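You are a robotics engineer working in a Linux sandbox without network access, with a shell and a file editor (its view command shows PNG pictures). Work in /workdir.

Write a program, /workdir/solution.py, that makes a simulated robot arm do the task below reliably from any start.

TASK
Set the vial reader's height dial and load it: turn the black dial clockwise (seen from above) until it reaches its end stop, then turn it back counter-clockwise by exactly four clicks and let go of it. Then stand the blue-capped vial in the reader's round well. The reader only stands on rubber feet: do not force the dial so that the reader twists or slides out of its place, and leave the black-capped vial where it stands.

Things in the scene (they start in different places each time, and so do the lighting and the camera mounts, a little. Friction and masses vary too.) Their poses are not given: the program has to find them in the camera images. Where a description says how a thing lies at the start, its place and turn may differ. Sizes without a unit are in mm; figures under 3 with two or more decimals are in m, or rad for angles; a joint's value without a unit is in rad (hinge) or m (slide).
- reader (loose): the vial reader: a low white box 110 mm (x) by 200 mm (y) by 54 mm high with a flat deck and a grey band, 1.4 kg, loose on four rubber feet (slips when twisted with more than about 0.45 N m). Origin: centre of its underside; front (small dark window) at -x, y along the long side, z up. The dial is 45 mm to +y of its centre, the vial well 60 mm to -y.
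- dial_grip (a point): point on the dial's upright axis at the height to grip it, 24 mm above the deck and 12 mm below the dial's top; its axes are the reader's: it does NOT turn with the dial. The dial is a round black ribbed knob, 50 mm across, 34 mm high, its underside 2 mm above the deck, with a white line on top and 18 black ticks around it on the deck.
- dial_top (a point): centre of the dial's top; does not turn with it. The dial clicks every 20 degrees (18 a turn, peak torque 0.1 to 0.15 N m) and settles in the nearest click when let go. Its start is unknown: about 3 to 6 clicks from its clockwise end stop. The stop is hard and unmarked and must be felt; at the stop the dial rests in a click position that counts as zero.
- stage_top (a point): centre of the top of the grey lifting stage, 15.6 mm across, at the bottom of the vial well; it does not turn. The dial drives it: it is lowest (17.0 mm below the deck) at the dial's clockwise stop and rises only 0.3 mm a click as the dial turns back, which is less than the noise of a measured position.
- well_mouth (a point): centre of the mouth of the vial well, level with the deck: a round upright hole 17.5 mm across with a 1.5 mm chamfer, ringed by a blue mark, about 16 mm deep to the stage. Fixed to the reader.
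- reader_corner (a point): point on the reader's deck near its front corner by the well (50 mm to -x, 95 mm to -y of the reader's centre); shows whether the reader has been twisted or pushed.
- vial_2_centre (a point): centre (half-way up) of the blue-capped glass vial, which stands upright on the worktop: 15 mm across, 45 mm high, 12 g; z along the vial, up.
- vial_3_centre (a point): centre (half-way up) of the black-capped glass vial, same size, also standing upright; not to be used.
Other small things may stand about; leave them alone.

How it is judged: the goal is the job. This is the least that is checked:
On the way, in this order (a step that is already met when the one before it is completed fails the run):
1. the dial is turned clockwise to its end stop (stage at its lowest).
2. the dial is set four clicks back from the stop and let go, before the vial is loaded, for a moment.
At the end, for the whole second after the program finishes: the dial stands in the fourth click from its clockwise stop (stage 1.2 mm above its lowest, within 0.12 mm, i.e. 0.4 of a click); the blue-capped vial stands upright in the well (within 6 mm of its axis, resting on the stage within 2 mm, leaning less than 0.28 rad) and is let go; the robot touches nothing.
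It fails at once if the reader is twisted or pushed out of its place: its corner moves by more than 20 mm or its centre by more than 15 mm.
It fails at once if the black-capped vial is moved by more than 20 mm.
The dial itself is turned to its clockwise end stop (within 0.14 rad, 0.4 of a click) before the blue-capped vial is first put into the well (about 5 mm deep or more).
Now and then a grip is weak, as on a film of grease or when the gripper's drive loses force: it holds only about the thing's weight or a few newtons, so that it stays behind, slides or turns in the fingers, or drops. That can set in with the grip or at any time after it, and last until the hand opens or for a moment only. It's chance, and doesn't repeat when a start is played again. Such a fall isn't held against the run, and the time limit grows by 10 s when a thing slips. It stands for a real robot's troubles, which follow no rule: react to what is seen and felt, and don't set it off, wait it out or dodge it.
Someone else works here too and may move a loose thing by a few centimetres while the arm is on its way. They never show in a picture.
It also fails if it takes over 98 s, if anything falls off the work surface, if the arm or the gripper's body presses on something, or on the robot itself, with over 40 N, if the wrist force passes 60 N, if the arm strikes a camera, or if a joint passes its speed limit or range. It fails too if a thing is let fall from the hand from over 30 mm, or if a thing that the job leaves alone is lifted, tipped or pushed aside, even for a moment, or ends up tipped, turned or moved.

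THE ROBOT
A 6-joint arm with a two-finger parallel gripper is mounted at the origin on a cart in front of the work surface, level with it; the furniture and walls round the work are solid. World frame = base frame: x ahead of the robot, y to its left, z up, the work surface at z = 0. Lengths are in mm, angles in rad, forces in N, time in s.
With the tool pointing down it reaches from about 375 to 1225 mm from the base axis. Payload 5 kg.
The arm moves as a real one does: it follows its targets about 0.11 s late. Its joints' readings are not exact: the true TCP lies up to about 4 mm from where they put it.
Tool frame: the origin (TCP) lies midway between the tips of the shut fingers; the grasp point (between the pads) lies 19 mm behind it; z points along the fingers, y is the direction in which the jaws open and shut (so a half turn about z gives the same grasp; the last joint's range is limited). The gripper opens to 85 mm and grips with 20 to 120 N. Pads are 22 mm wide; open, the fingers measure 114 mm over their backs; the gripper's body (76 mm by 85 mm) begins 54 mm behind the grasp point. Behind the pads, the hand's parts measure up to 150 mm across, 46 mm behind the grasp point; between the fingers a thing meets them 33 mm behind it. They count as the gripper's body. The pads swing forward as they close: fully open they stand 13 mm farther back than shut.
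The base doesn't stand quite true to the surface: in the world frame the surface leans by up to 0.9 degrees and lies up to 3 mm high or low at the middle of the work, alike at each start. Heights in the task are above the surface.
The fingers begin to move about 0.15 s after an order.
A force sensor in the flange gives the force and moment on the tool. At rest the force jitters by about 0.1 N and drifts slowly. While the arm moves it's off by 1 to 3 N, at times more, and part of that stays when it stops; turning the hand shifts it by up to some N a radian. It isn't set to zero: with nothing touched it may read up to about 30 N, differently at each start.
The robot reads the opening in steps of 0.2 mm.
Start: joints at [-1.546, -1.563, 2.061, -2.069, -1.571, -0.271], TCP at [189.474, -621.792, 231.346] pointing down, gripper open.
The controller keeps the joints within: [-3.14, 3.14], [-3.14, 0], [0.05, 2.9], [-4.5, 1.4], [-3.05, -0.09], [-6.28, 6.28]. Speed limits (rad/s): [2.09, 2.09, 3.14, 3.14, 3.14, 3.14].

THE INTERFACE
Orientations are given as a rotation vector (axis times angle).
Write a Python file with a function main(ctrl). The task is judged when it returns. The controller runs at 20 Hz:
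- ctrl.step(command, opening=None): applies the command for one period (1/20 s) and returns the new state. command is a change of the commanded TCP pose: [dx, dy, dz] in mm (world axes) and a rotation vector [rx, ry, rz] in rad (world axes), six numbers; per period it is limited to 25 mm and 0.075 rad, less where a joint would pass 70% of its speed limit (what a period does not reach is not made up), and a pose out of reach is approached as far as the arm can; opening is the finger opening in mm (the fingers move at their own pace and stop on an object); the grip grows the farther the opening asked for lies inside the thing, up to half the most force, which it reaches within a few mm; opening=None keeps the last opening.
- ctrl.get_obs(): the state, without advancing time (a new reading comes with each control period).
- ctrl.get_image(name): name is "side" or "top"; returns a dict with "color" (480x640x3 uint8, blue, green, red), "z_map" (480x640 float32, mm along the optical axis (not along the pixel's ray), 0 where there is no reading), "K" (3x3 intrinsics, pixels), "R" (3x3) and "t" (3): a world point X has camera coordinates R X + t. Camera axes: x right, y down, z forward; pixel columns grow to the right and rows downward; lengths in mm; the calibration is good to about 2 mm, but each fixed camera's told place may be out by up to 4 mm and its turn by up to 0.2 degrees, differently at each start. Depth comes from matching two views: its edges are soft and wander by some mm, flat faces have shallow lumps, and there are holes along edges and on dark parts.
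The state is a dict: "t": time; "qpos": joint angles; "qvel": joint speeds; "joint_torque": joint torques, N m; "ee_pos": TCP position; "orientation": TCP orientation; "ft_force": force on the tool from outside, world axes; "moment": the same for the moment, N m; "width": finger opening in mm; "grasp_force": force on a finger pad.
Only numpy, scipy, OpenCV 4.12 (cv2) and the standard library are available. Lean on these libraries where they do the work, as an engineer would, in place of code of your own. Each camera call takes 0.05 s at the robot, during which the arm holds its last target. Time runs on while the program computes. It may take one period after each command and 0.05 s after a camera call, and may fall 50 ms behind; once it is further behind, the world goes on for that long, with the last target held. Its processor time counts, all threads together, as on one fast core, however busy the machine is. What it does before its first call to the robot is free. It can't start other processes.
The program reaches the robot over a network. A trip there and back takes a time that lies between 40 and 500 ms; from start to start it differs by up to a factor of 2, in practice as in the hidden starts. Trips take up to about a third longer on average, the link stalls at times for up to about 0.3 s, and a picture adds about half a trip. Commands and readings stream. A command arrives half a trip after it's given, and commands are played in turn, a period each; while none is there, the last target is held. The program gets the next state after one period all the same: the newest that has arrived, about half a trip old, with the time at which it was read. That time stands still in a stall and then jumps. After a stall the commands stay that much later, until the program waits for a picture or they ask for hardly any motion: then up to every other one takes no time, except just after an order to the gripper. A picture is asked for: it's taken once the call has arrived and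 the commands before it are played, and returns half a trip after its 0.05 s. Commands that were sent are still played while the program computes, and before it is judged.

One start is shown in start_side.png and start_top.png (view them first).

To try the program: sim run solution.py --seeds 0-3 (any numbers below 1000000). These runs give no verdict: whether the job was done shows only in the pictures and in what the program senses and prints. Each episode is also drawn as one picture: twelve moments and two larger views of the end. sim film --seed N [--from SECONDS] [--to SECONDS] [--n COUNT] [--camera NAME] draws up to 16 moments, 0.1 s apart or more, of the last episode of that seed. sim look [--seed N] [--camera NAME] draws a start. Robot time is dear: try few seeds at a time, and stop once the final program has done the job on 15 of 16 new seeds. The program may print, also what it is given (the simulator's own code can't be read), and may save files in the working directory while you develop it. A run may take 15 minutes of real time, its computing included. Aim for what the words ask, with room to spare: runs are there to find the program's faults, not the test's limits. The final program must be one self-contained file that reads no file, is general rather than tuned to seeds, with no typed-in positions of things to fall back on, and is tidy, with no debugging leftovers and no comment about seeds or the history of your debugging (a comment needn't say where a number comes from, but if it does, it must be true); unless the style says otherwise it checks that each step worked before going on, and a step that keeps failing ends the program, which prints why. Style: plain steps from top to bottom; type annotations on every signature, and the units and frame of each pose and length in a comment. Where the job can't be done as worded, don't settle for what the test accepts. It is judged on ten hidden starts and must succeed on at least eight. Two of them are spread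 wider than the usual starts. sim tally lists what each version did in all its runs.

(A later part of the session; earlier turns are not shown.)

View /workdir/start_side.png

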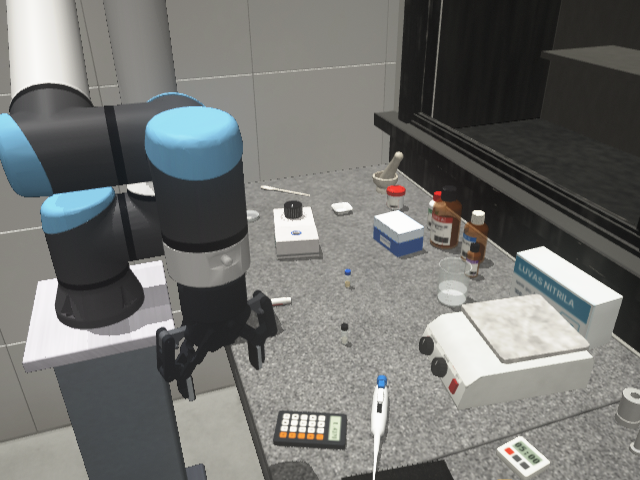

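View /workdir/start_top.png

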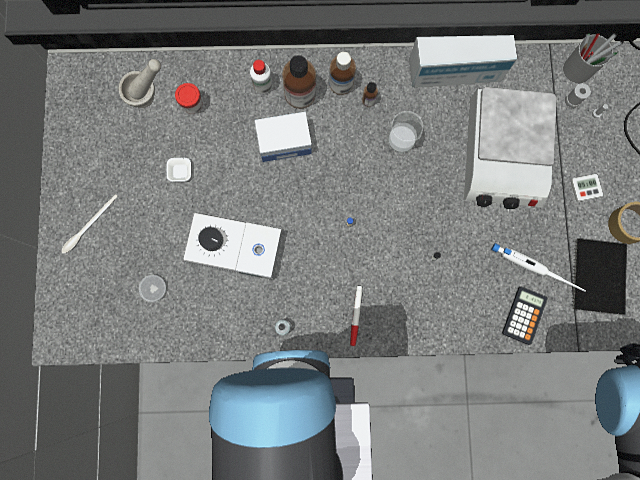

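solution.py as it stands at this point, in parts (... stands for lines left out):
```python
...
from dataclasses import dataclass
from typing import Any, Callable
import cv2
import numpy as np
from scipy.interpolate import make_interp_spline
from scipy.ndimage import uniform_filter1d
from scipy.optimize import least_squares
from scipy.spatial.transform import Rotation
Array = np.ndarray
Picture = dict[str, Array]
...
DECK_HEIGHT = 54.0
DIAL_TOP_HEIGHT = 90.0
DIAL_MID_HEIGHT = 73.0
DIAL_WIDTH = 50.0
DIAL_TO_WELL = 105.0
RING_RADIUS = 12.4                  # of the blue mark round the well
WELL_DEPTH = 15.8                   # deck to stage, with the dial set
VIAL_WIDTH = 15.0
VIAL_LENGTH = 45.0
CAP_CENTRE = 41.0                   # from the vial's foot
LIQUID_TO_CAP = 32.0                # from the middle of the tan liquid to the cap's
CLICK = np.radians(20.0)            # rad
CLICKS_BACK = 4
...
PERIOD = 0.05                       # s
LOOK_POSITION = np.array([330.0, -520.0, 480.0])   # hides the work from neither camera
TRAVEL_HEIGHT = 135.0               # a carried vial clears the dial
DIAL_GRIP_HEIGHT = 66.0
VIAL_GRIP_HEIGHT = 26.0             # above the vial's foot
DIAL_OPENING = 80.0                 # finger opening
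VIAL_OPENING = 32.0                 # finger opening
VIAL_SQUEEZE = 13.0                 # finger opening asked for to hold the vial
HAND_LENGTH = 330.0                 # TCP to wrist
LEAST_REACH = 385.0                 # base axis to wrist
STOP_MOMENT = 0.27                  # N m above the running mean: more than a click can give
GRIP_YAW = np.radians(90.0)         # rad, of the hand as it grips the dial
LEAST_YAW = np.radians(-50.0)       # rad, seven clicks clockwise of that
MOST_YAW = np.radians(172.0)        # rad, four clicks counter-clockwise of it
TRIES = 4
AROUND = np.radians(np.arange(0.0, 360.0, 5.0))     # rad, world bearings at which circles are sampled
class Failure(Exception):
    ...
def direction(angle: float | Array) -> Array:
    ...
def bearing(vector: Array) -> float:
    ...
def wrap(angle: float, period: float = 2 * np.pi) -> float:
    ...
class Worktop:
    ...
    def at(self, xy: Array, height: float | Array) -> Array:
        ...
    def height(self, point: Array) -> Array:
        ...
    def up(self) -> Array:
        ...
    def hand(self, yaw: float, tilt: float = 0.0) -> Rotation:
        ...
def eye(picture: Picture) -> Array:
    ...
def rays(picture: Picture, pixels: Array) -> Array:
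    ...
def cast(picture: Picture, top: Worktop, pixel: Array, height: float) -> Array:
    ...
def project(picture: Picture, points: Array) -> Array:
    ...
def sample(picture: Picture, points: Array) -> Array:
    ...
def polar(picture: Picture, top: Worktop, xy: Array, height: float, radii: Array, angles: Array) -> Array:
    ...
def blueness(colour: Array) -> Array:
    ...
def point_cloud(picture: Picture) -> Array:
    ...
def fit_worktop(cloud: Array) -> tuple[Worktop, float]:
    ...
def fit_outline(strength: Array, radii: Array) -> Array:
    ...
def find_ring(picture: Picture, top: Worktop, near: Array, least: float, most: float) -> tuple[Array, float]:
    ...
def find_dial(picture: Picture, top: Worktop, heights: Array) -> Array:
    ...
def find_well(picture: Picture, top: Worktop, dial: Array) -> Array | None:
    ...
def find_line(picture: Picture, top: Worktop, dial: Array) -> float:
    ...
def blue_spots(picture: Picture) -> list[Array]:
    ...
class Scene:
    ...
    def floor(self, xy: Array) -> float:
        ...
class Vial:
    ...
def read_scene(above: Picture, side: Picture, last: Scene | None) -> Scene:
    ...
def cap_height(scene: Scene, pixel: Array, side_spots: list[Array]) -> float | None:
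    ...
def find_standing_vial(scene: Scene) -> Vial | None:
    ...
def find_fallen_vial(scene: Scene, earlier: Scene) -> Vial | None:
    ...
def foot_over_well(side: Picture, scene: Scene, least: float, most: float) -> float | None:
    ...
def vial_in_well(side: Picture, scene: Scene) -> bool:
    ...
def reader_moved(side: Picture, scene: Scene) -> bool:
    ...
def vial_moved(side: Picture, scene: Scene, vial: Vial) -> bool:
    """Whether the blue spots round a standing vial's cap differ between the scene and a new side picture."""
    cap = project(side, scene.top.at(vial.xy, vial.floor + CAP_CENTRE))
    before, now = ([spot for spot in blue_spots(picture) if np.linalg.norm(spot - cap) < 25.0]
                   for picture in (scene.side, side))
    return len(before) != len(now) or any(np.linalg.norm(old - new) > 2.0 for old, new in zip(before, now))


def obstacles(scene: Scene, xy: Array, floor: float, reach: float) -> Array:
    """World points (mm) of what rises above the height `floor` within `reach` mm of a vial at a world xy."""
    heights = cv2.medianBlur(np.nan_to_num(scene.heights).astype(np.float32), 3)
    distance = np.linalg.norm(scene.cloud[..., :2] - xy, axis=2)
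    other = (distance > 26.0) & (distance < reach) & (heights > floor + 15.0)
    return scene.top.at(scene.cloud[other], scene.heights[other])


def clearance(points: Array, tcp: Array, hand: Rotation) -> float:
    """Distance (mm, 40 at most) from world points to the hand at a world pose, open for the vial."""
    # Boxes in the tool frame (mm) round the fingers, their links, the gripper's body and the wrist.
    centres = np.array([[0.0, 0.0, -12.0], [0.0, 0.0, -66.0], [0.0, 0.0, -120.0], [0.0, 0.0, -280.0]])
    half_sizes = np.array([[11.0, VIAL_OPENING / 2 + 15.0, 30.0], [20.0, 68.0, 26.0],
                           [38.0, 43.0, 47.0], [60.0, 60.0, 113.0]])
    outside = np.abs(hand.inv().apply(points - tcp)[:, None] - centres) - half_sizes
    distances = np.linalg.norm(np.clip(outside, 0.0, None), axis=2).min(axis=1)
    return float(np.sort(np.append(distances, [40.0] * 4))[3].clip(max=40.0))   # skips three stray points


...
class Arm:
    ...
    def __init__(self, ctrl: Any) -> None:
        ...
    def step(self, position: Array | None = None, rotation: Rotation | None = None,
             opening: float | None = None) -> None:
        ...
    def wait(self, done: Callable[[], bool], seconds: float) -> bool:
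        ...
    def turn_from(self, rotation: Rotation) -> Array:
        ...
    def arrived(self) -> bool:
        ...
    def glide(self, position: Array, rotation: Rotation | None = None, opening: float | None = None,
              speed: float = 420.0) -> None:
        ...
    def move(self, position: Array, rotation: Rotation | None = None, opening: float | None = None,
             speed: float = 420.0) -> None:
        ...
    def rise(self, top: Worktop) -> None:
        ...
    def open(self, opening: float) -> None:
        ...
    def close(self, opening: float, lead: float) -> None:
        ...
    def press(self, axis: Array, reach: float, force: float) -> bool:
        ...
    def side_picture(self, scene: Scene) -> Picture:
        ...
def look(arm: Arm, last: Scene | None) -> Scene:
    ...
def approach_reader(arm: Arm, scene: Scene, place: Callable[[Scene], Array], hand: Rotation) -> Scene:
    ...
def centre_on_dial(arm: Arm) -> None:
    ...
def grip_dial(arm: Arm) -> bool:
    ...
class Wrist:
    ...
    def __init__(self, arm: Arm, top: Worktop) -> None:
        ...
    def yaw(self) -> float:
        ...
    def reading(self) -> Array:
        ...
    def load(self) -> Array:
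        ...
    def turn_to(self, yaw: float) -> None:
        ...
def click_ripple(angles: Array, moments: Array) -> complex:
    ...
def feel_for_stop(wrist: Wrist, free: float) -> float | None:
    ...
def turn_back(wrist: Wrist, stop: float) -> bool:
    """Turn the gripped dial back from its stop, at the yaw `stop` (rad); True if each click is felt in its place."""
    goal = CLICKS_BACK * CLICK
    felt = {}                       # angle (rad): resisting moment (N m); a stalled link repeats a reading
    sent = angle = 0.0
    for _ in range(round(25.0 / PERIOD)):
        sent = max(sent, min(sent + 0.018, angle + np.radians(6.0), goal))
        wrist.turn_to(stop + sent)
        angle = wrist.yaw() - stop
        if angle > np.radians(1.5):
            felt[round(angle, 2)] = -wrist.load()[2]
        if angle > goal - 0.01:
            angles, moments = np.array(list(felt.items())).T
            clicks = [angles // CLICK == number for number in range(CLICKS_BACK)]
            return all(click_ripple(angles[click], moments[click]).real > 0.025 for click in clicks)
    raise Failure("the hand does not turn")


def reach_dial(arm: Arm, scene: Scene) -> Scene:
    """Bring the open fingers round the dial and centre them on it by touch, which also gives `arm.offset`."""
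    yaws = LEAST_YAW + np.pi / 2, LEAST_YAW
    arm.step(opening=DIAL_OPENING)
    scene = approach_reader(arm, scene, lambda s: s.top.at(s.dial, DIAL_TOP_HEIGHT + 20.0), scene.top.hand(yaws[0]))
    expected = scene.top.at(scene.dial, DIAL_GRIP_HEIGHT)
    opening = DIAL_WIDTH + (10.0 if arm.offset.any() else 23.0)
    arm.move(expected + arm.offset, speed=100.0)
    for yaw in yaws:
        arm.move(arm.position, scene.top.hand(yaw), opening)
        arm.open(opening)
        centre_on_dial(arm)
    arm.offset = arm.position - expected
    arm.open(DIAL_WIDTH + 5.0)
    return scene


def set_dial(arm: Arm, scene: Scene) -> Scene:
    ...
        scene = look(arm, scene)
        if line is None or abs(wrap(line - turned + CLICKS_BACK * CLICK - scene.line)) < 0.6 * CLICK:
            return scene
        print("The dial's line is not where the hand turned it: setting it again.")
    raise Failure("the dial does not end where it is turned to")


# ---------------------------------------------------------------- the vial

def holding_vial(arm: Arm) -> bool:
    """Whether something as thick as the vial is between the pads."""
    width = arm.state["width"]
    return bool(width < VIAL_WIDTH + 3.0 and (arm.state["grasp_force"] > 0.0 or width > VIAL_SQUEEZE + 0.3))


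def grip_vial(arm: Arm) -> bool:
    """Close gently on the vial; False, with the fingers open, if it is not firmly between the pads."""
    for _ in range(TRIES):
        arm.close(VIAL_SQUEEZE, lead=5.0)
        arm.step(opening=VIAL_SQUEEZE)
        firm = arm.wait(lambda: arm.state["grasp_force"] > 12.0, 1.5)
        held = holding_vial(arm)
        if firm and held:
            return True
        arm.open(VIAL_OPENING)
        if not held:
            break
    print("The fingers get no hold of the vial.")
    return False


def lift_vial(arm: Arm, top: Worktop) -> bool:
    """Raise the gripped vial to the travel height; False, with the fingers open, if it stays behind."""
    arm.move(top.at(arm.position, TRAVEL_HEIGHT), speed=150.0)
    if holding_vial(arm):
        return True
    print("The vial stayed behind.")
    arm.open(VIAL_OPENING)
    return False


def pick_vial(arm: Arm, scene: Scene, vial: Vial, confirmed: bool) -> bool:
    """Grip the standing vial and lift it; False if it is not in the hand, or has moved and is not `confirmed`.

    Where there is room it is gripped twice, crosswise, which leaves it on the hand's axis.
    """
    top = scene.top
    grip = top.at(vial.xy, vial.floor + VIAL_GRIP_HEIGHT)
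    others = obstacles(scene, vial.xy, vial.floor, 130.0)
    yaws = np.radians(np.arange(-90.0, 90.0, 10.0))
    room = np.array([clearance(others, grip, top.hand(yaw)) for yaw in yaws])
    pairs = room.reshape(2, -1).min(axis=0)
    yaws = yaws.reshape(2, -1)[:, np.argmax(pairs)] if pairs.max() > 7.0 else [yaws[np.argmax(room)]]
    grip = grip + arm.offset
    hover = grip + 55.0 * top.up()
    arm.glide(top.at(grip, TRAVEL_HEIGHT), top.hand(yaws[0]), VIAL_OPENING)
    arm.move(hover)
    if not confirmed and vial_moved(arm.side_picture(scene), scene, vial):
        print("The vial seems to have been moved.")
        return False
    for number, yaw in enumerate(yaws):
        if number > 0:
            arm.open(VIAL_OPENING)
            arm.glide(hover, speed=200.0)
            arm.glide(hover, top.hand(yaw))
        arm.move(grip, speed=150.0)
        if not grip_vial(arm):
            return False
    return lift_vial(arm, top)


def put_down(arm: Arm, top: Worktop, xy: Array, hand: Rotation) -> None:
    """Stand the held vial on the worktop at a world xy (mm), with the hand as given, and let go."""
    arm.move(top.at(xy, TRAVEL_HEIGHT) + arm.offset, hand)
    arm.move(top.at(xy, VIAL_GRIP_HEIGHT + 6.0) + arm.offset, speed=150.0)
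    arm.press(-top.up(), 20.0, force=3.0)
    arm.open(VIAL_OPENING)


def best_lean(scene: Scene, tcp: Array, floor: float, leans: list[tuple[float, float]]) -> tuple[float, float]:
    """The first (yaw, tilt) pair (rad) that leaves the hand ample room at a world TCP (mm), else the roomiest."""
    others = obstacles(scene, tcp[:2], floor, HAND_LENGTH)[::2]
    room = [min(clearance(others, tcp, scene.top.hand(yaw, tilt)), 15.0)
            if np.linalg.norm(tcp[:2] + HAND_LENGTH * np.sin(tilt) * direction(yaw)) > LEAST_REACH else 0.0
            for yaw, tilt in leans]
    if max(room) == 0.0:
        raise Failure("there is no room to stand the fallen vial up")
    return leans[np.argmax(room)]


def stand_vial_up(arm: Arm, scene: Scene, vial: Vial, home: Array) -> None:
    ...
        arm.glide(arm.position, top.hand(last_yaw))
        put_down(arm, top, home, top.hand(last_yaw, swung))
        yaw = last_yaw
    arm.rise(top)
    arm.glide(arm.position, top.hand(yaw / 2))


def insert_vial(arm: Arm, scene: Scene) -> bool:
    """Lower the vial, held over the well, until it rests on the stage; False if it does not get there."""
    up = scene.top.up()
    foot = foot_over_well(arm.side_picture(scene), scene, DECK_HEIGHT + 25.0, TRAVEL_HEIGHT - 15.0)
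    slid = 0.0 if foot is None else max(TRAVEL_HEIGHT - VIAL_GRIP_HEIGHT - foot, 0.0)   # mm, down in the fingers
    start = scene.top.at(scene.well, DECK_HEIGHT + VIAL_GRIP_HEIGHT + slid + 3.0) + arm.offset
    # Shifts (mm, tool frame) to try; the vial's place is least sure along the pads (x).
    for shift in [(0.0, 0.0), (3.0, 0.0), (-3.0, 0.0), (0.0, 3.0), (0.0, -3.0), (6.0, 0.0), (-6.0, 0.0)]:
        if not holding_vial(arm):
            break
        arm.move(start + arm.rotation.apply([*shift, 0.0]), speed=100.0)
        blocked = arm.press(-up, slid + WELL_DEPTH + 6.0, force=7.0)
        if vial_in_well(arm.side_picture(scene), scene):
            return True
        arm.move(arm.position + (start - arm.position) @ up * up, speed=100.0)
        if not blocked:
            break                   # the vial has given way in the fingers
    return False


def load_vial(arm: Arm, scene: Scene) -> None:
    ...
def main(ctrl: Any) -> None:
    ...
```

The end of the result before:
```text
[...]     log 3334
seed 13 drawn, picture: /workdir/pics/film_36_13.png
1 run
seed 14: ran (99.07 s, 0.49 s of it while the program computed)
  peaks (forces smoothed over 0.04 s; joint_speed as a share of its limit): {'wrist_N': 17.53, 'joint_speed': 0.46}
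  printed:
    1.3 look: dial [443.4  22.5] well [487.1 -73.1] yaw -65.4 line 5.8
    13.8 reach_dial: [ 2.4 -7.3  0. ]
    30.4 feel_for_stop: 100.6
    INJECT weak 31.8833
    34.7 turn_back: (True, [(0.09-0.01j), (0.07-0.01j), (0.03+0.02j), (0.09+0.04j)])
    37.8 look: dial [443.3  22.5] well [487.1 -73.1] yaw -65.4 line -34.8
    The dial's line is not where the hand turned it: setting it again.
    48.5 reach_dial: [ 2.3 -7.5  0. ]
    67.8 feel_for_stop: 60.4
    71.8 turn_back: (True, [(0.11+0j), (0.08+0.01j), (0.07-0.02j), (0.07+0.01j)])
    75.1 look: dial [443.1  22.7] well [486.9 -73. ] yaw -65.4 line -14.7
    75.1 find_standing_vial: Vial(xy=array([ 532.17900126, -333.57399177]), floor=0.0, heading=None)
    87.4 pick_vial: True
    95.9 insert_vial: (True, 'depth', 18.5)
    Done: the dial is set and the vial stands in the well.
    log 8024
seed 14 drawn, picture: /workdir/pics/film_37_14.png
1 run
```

```bash
cd /workdir; sim film --seed 11 --from 52 --to 59 --n 12; python3 pl.py data/r9692.pkl 50 62; python3 - <<'E'
import pickle,cv2,numpy as np
from solution import *
_,a=pickle.load(open('data/r9692.pkl','rb')); _,b=pickle.load(open('data/r5342.pkl','rb'))
t=[i for i in a if i[2]=='top'][2][3]['color'][190:310,290:410]
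s=read_scene(b[0][3],b[1][3],None);u,v=project(s.side,s.top.at(s.well,90.)).astype(int)
print([(round(i[0],1),i[1]) for i in b])
r=[t]+[i[3]['color'][v-60:v+60,u-60:u+60] for i in b[-3:]]
cv2.imwrite('pics/a.png',cv2.resize(np.hstack(r),None,fx=4,fy=4,interpolation=cv2.INTER_CUBIC))
E
```

View /workdir/pics/a.png

View /workdir/pics/p.png

```text
picture: /workdir/pics/part_0_11.png
[(1.3, 'look'), (1.3, 'look'), (4.5, 'approach_reader'), (38.6, 'look'), (38.6, 'look'), (41.5, 'pick_vial'), (51.2, 'approach_reader'), (51.2, 'insert_vial'), (56.4, 'insert_vial'), (57.8, '')]
```

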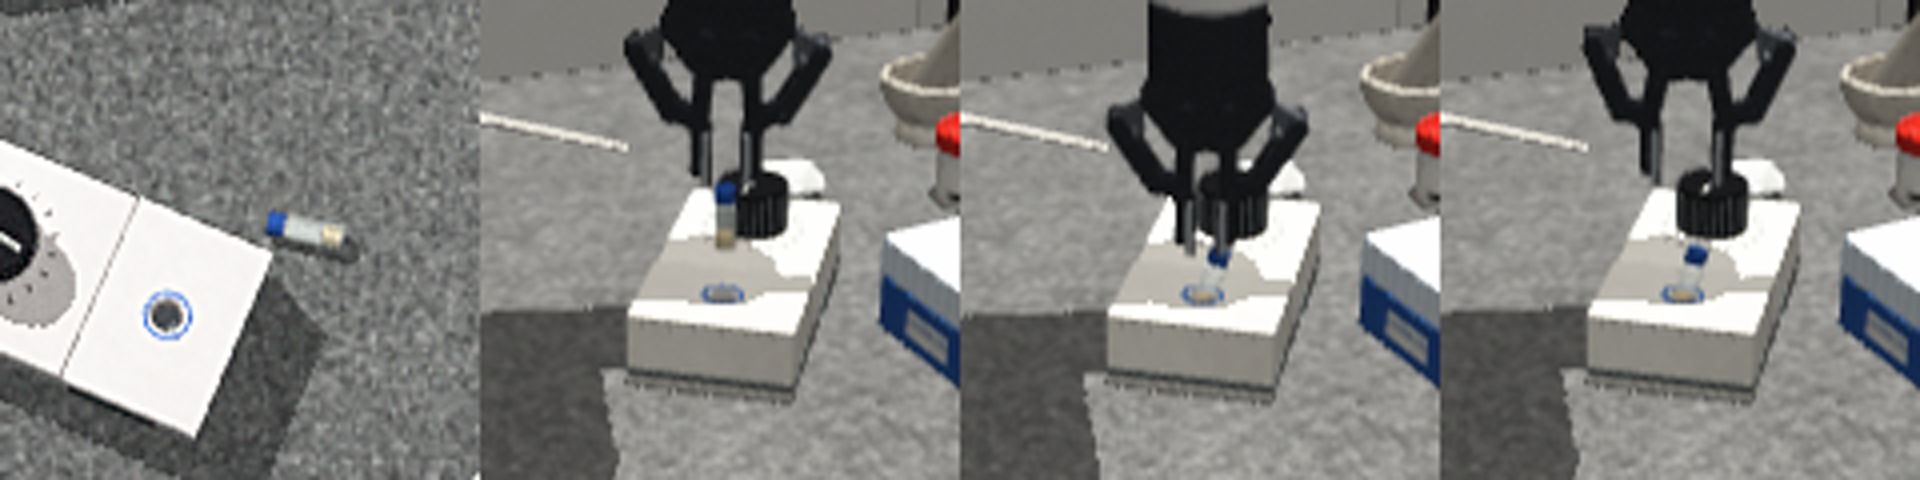

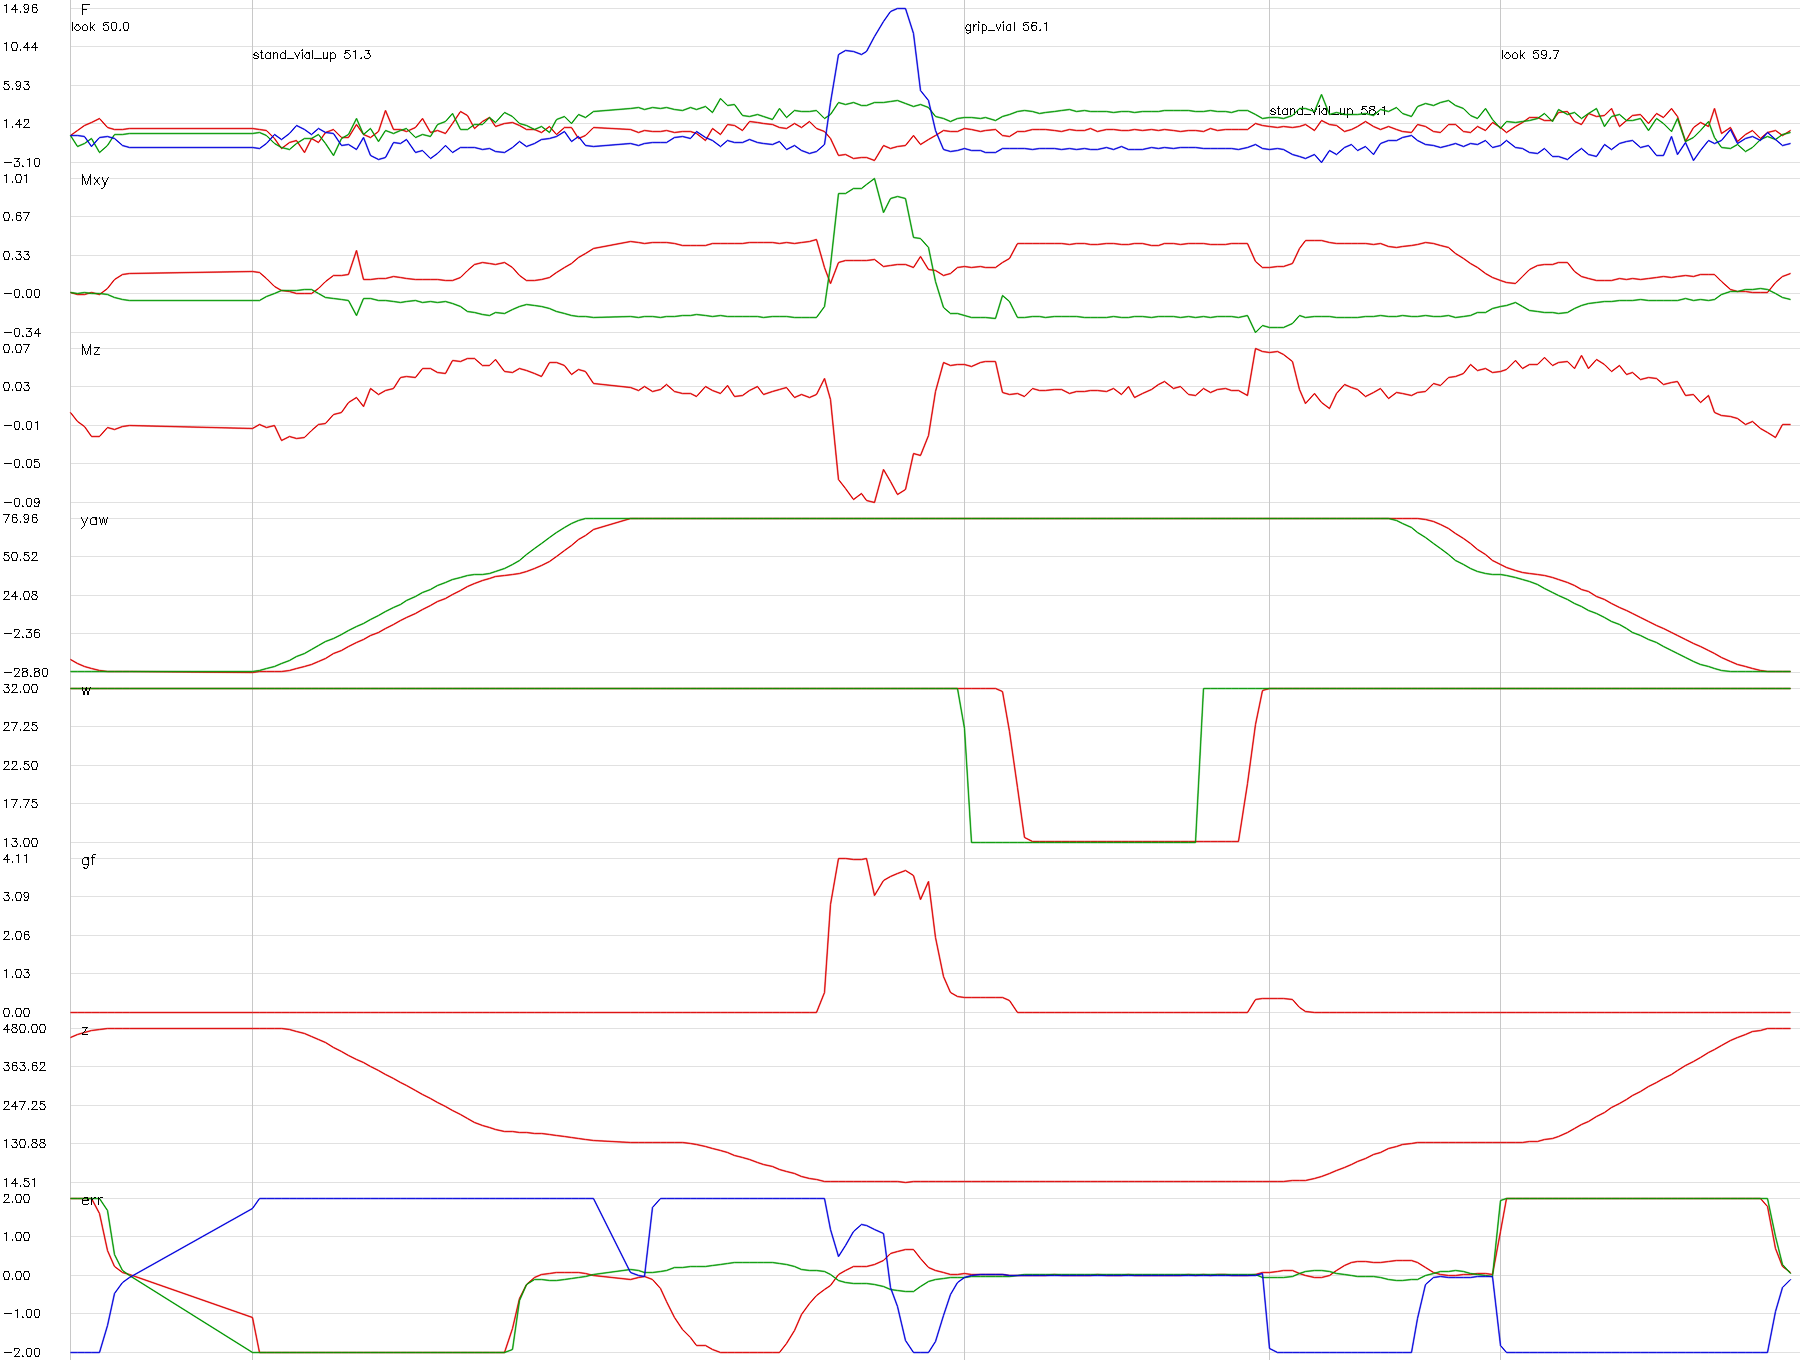

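```bash
cd /workdir; python3 - <<'E'
s=open('solution.py').read()
def rep(a,b):
    global s
    assert s.count(a)==1,a
    s=s.replace(a,b)
def between(a,b,new):
    global s
    s=s[:s.index(a)]+new+s[s.index(b):]
rep("VIAL_SQUEEZE = 13.0","FALLEN_OPENING = 24.0               # finger opening: a fallen vial may lie close to the reader\nVIAL_SQUEEZE = 13.0")
between("def obstacles(","    # Boxes in the tool",'''def obstacles(scene: Scene, vial: Vial, reach: float) -> Array:
    """World points (mm) of what rises above the vial's floor within `reach` mm of it, less the vial itself."""
    heights = cv2.medianBlur(np.nan_to_num(scene.heights).astype(np.float32), 3) - vial.floor
    distance = np.linalg.norm(scene.cloud[..., :2] - vial.xy, axis=2)
    if vial.heading is None:
        own = (distance < 26.0) & (heights < VIAL_LENGTH + 5.0)
    else:
        own = (distance < VIAL_LENGTH + 10.0) & (heights < VIAL_WIDTH + 10.0)
    other = (distance < reach) & (heights > 15.0) & ~own
    return scene.top.at(scene.cloud[other], scene.heights[other])


def clearance(points: Array, tcp: Array, hand: Rotation, opening: float) -> float:
    """Distance (mm, 40 at most) from world points to the hand at a world TCP pose and an opening (mm)."""
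''')
rep("[[11.0, VIAL_OPENING / 2 + 15.0, 30.0]","[[11.0, opening / 2 + 15.0, 30.0]")
rep("obstacles(scene, vial.xy, vial.floor, 130.0)","obstacles(scene, vial, 130.0)")
rep("clearance(others, grip, top.hand(yaw))","clearance(others, grip, top.hand(yaw), VIAL_OPENING)")
rep('''def grip_vial(arm: Arm) -> bool:
    """Close gently on the vial; False, with the fingers open, if it is not firmly between the pads."""
''','''def grip_vial(arm: Arm) -> bool:
    """Close gently on the vial; False, with the fingers open again, if it is not firmly between the pads."""
    opening = arm.state["width"]
''')
rep('''        arm.open(VIAL_OPENING)
        if not held:''','''        arm.open(opening)
        if not held:''')
between("def best_lean(","def insert_vial(",'''def roomiest(top: Worktop, others: Array, poses: list[tuple[Array, float, float]],
             opening: float) -> tuple[Array, float, float]:
    """The first pose (TCP in mm in the world, yaw and tilt in rad) with ample room, else the one with the most."""
    best, most = None, 0.0
    for tcp, yaw, tilt in poses:
        if np.linalg.norm(tcp[:2] + HAND_LENGTH * np.sin(tilt) * direction(yaw)) > LEAST_REACH:
            room = clearance(others, tcp, top.hand(yaw, tilt), opening)
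            if room > 12.0:
                return tcp, yaw, tilt
            if room > most:
                best, most = (tcp, yaw, tilt), room
    if best is None:
        raise Failure("there is no room to stand the fallen vial up")
    return best


def stand_vial_up(arm: Arm, scene: Scene, vial: Vial, home: Array) -> None:
    """Take the lying vial with the wrist leaning over its cap, swing it upright and stand it at world xy `home`."""
    top = scene.top
    grips = [(top.at(vial.xy - from_cap * direction(vial.heading), vial.floor + VIAL_WIDTH / 2), vial.heading, tilt)
             for from_cap in (15.0, 21.0) for tilt in np.radians([40.0, 30.0, 20.0, 10.0])]
    grip, yaw, tilt = roomiest(top, obstacles(scene, vial, HAND_LENGTH), grips, FALLEN_OPENING)
    # A quarter turn about the jaws' axis makes the vial upright; the wrist should then lean sideways or outwards.
    swung = max(tilt - np.pi / 2, np.radians(-70.0))
    yaws = bearing(home) + np.radians([90.0, -90.0, 110.0, -110.0, 130.0, -130.0, 150.0, -150.0])
    places = [(top.at(home, VIAL_GRIP_HEIGHT), other, swung) for other in sorted(yaws, key=lambda a: abs(a - yaw))]
    _, last_yaw, _ = roomiest(top, obstacles(scene, Vial(home, 0.0), HAND_LENGTH), places, VIAL_OPENING)

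    # Large turns go by way of their middle, which keeps the last joint within its range.
    grip = grip + arm.offset
    arm.glide(top.at(grip, TRAVEL_HEIGHT + 30.0), top.hand(yaw / 2), FALLEN_OPENING)
    arm.move(top.at(grip, TRAVEL_HEIGHT), top.hand(yaw, tilt))
    arm.move(grip + 6.0 * top.up(), speed=100.0)
    if not arm.press(-top.up(), 18.0, force=3.0):
        raise Failure("the fingertips do not find what the vial lies on")
    arm.move(arm.position + 2.5 * top.up())
    if grip_vial(arm) and lift_vial(arm, top):
        arm.glide(top.at(home, TRAVEL_HEIGHT), top.hand((yaw + last_yaw) / 2))
        put_down(arm, top, home, top.hand(last_yaw, swung))
        yaw = last_yaw
    arm.rise(top)
    arm.glide(arm.position, top.hand(yaw / 2))


''')
between("def reach_dial(","# ---------------------------------------------------------------- the vial",'''def reach_dial(arm: Arm, scene: Scene, yaw: float) -> Scene:
    """Bring the open fingers down round the dial, with the hand at a yaw (rad)."""
    arm.step(opening=DIAL_OPENING)
    scene = approach_reader(arm, scene, lambda s: s.top.at(s.dial, DIAL_TOP_HEIGHT + 20.0), scene.top.hand(yaw))
    arm.move(scene.top.at(scene.dial, DIAL_GRIP_HEIGHT) + arm.offset, speed=100.0)
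    return scene


def set_dial(arm: Arm, scene: Scene) -> Scene:
    """Turn the dial to its stop and four clicks back, let go, and check the result in a picture."""
    # Centring on the dial in two directions also tells how far the arm and the top camera disagree.
    scene = reach_dial(arm, scene, LEAST_YAW + np.pi / 2)
    for yaw in (LEAST_YAW + np.pi / 2, LEAST_YAW):
        arm.move(arm.position, scene.top.hand(yaw), DIAL_WIDTH + 23.0)
        arm.open(DIAL_WIDTH + 23.0)
        centre_on_dial(arm)
    arm.offset = arm.position - scene.top.at(scene.dial, DIAL_GRIP_HEIGHT)
    arm.open(DIAL_WIDTH + 5.0)
    wrist = Wrist(arm, scene.top)

    free, line = 2 * CLICK, scene.line          # the stop is about three clicks away at least
    for _ in range(TRIES + 1):
        arm.move(scene.top.at(scene.dial, DIAL_GRIP_HEIGHT) + arm.offset, scene.top.hand(GRIP_YAW))
        turned = feel_for_stop(wrist, free) if grip_dial(arm) else None
        clicked = turned is not None and turn_back(wrist, GRIP_YAW - turned)
        arm.open(DIAL_WIDTH + 8.0)
        if not clicked:
            print("The dial slipped in the fingers: gripping it again.")
            free, line = 0.0, None              # the line's place no longer follows from the hand's turns
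            continue
        scene = look(arm, scene)
        error = 0.0 if line is None else wrap(scene.line - (line - turned + CLICKS_BACK * CLICK))
        if abs(error) < 0.6 * CLICK:
            return scene
        print("The dial's line is not where the hand turned it: setting it again.")
        free, line = max((CLICKS_BACK - 1) * CLICK - abs(error), 0.0), scene.line
        scene = reach_dial(arm, scene, GRIP_YAW)
        arm.open(DIAL_WIDTH + 5.0)
    raise Failure("the dial does not follow the hand")


''')
rep("moments[click]).real > 0.025","moments[click]).real > 0.03")
open('solution.py','w').write(s)
w=open('wrap.txt').read()
w=w.replace("'best_lean']","'roomiest']").replace("np.degrees(r).round()","np.degrees(r[1:]).round()").replace("if n=='reach_dial': x=a[0].offset.round(1); ","if n=='look': x=(_fmt(r),a[0].offset.round(1))")
open('wrap.txt','w').write(w)
E
cat > h2.txt <<'E'
def _main(ctrl):
    arm=Arm(ctrl); key=int(abs(arm.state['ft_force'][0])*1e3); rng=np.random.default_rng(key+1); scene=look(arm,None)
    arm.offset=np.array({6554:(-.8,-.6,0),492:(-1.3,-3,0),2711:(2.9,-1.7,0),317:(2.7,-.9,0),9692:(7.7,-1.3,0),14785:(6.8,-1.7,0)}[key])
    global pick_vial
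    real=pick_vial; st={'n':0}
    def pv(arm,scene,v,c):
        r=real(arm,scene,v,c)
        if r and not st['n']:
            st['n']=1; deck=key in (2711,317)
            top=scene.top; yaw=rng.uniform(-1.5,1.5); tilt=rng.choice([-.7,.7]); e=(scene.well-scene.dial)/105
            if deck: xy=scene.well+28*np.array([-e[1],e[0]])*rng.choice([-1,1])-10*e; yaw=wrap(bearing(e)+rng.uniform(-.3,.3),np.pi)
            else: xy=(scene.well+45*e+v.xy)/2
            arm.move(top.at(xy,135.)+arm.offset,top.hand(yaw,tilt))
            arm.move(top.at(xy,31.+54*deck)+arm.offset,speed=150.)
            arm.open(40.); arm.rise(top); arm.glide(arm.position,top.hand(yaw)); return False
        return r
    pick_vial=pv
    try: load_vial(arm,scene); print('Done')
    except Failure as f: print(f)
E
cat solution.py wrap.txt h2.txt > t.py; sim run t.py --seeds 0,5 | grep -v foot_over;  r(){ (cat solution.py wrap.txt hook.txt; echo "MODE='$1'") > t_$1.py; sim run t_$1.py --seeds $2 | grep -v foot_over; }; r drop6 11
```

```text
seed 0: ran (61.61 s, 1.04 s of it while the program computed)
  peaks (forces smoothed over 0.04 s; joint_speed as a share of its limit): {'wrist_N': 20.98, 'joint_speed': 0.52}
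  printed:
    1.4 look: ('dial [526.2 211.7] well [548.9 110. ] yaw -77.4 line 22.0', array([0., 0., 0.]))
    1.4 find_standing_vial: Vial(xy=array([ 595.29275659, -170.66753307]), floor=0.0, heading=None)
    12.6 pick_vial: True
    19.7 look: ('dial [526.2 211.8] well [548.9 110. ] yaw -77.5 line 21.8', array([-0.8, -0.6,  0. ]))
    19.7 find_standing_vial: None
    19.7 find_fallen_vial: Vial(xy=array([566.23813429, -23.29400523]), floor=0.0, heading=np.float64(1.9547687622336483))
    The vial has fallen over: standing it up.
    19.7 roomiest: [112.  40.]
    19.7 roomiest: [114. -50.]
    38.3 stand_vial_up: None
    40.3 look: ('dial [526.2 211.9] well [548.9 110. ] yaw -77.5 line 21.6', array([-0.8, -0.6,  0. ]))
    40.3 find_standing_vial: Vial(xy=array([ 595.58413049, -168.52131784]), floor=0.0, heading=None)
    51.3 pick_vial: True
    58.5 insert_vial: (True, 'depth', 15.3)
    Done
    log 6554
seed 5: ran (58.64 s, 0.9 s of it while the program computed)
  peaks (forces smoothed over 0.04 s; joint_speed as a share of its limit): {'wrist_N': 22.66, 'joint_speed': 0.66}
  printed:
    1.3 look: ('dial [501.  111.3] well [502.8   6.6] yaw -89.0 line -24.3', array([0., 0., 0.]))
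    1.3 find_standing_vial: Vial(xy=array([ 592.64804752, -317.45040799]), floor=0.0, heading=None)
    11.9 pick_vial: True
    18.5 look: ('dial [501.  111.4] well [502.8   6.6] yaw -89.0 line -25.1', array([ 2.9, -1.7,  0. ]))
    18.5 find_standing_vial: None
    18.5 find_fallen_vial: Vial(xy=array([474.32379994,  46.09485317]), floor=54.0, heading=np.float64(1.5882496193148405))
    The vial has fallen over: standing it up.
    18.5 roomiest: [91. 30.]
    18.5 roomiest: [-118.  -60.]
    36.3 stand_vial_up: None
    38.2 look: ('dial [501.  111.4] well [502.8   6.6] yaw -89.0 line -25.1', array([ 2.9, -1.7,  0. ]))
    38.2 find_standing_vial: Vial(xy=array([ 592.35753437, -314.46580207]), floor=0.0, heading=None)
    48.3 pick_vial: True
    55.5 insert_vial: (True, 'depth', 16.2)
    Done
    log 2711
seed 0 drawn, picture: /workdir/pics/film_39_0.png
seed 5 drawn, picture: /workdir/pics/film_39_5.png
2 run
seed 11: stopped at 98.01 s: out of time (98.01 s, 1.11 s of it while the program computed)
  peaks (forces smoothed over 0.04 s; joint_speed as a share of its limit): {'wrist_N': 23.51, 'joint_speed': 0.7}
  printed:
    1.3 look: ('dial [514.5  30.5] well [473.8 -66. ] yaw -112.9 line -18.9', array([0., 0., 0.]))
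    5.2 reach_dial: dial [514.5  30.5] well [473.8 -66. ] yaw -112.9 line -18.9
    27.5 feel_for_stop: 71.9
    31.7 turn_back: (True, [(0.07+0.01j), (0.07-0.02j), (0.06-0.02j), (0.06-0.01j)])
    35.0 look: ('dial [514.1  30.6] well [473.7 -66.1] yaw -112.7 line -10.2', array([ 7.5, -1.1,  0. ]))
    35.0 find_standing_vial: Vial(xy=array([ 568.24980432, -290.40756647]), floor=0.0, heading=None)
    46.2 pick_vial: True
    INJECT drop 46.475
    47.5 insert_vial: (False, 'depth', -55.0)
    The vial has been lost on the way.
    50.8 look: ('dial [514.2  30.6] well [473.7 -66.1] yaw -112.7 line -10.4', array([ 7.5, -1.1,  0. ]))
    50.8 find_standing_vial: None
    50.8 find_fallen_vial: Vial(xy=array([ 532.33956286, -129.61400237]), floor=0.0, heading=np.float64(1.3962634015954638))
    The vial has fallen over: standing it up.
    50.8 roomiest: [80. 10.]
    50.8 roomiest: [-137.  -70.]
    74.5 stand_vial_up: None
    78.4 look: ('dial [514.1  30.6] well [473.7 -66.1] yaw -112.7 line -10.4', array([ 7.5, -1.1,  0. ]))
    78.4 find_standing_vial: Vial(xy=array([ 572.63060583, -283.57919873]), floor=0.0, heading=None)
    89.4 pick_vial: True
    96.4 insert_vial: (True, 'depth', 16.1)
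    log 9692
seed 11 drawn, picture: /workdir/pics/film_40_11.png
1 run
```

```bash
cd /workdir; python3 pl.py data/r9692.pkl 50 98; sim film --seed 11 --from 52 --to 77 --n 16
```

View /workdir/pics/p.png

```text
picture: /workdir/pics/part_1_11.png
```

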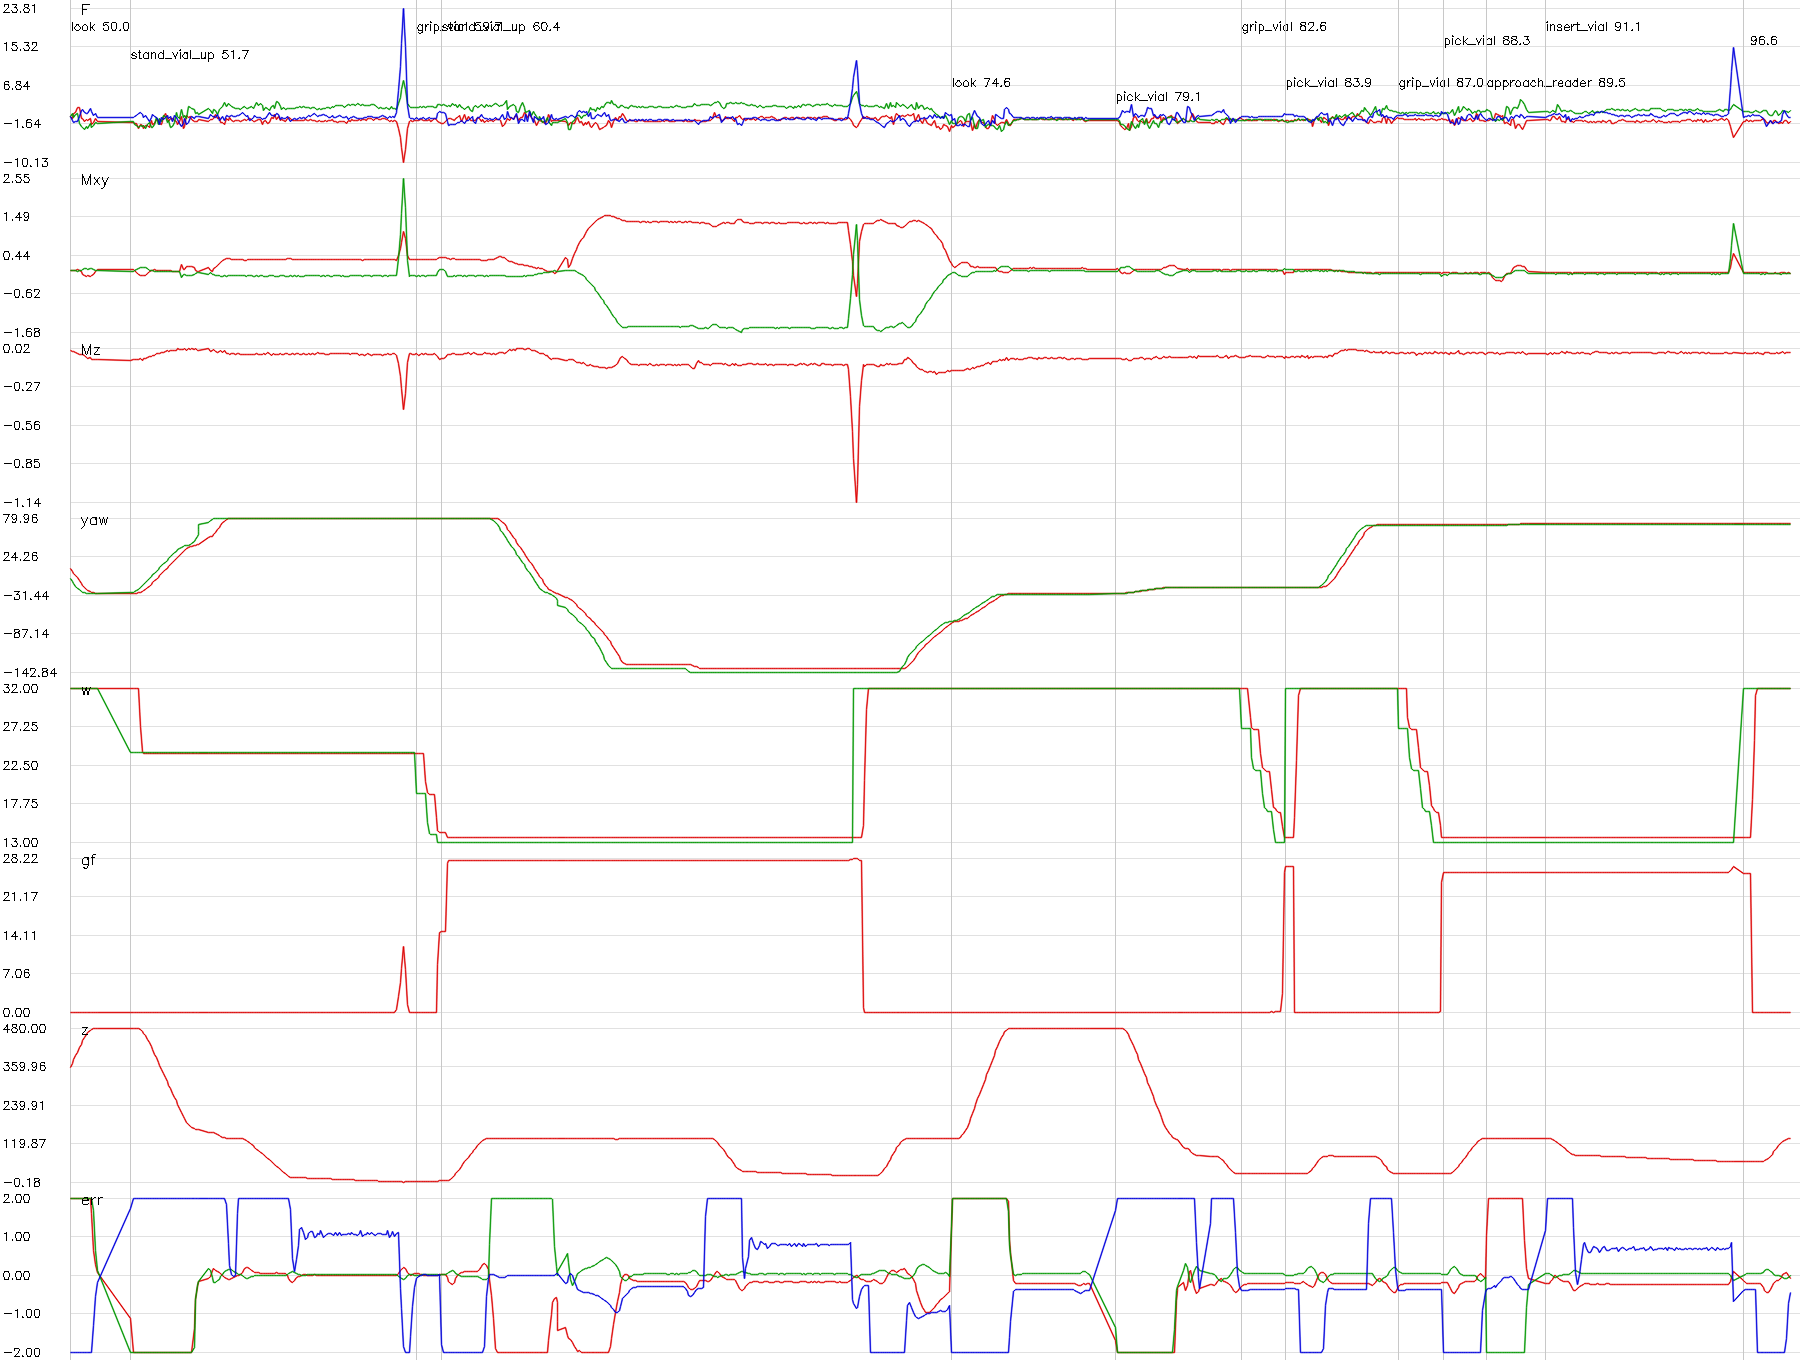

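View /workdir/pics/part_1_11.png

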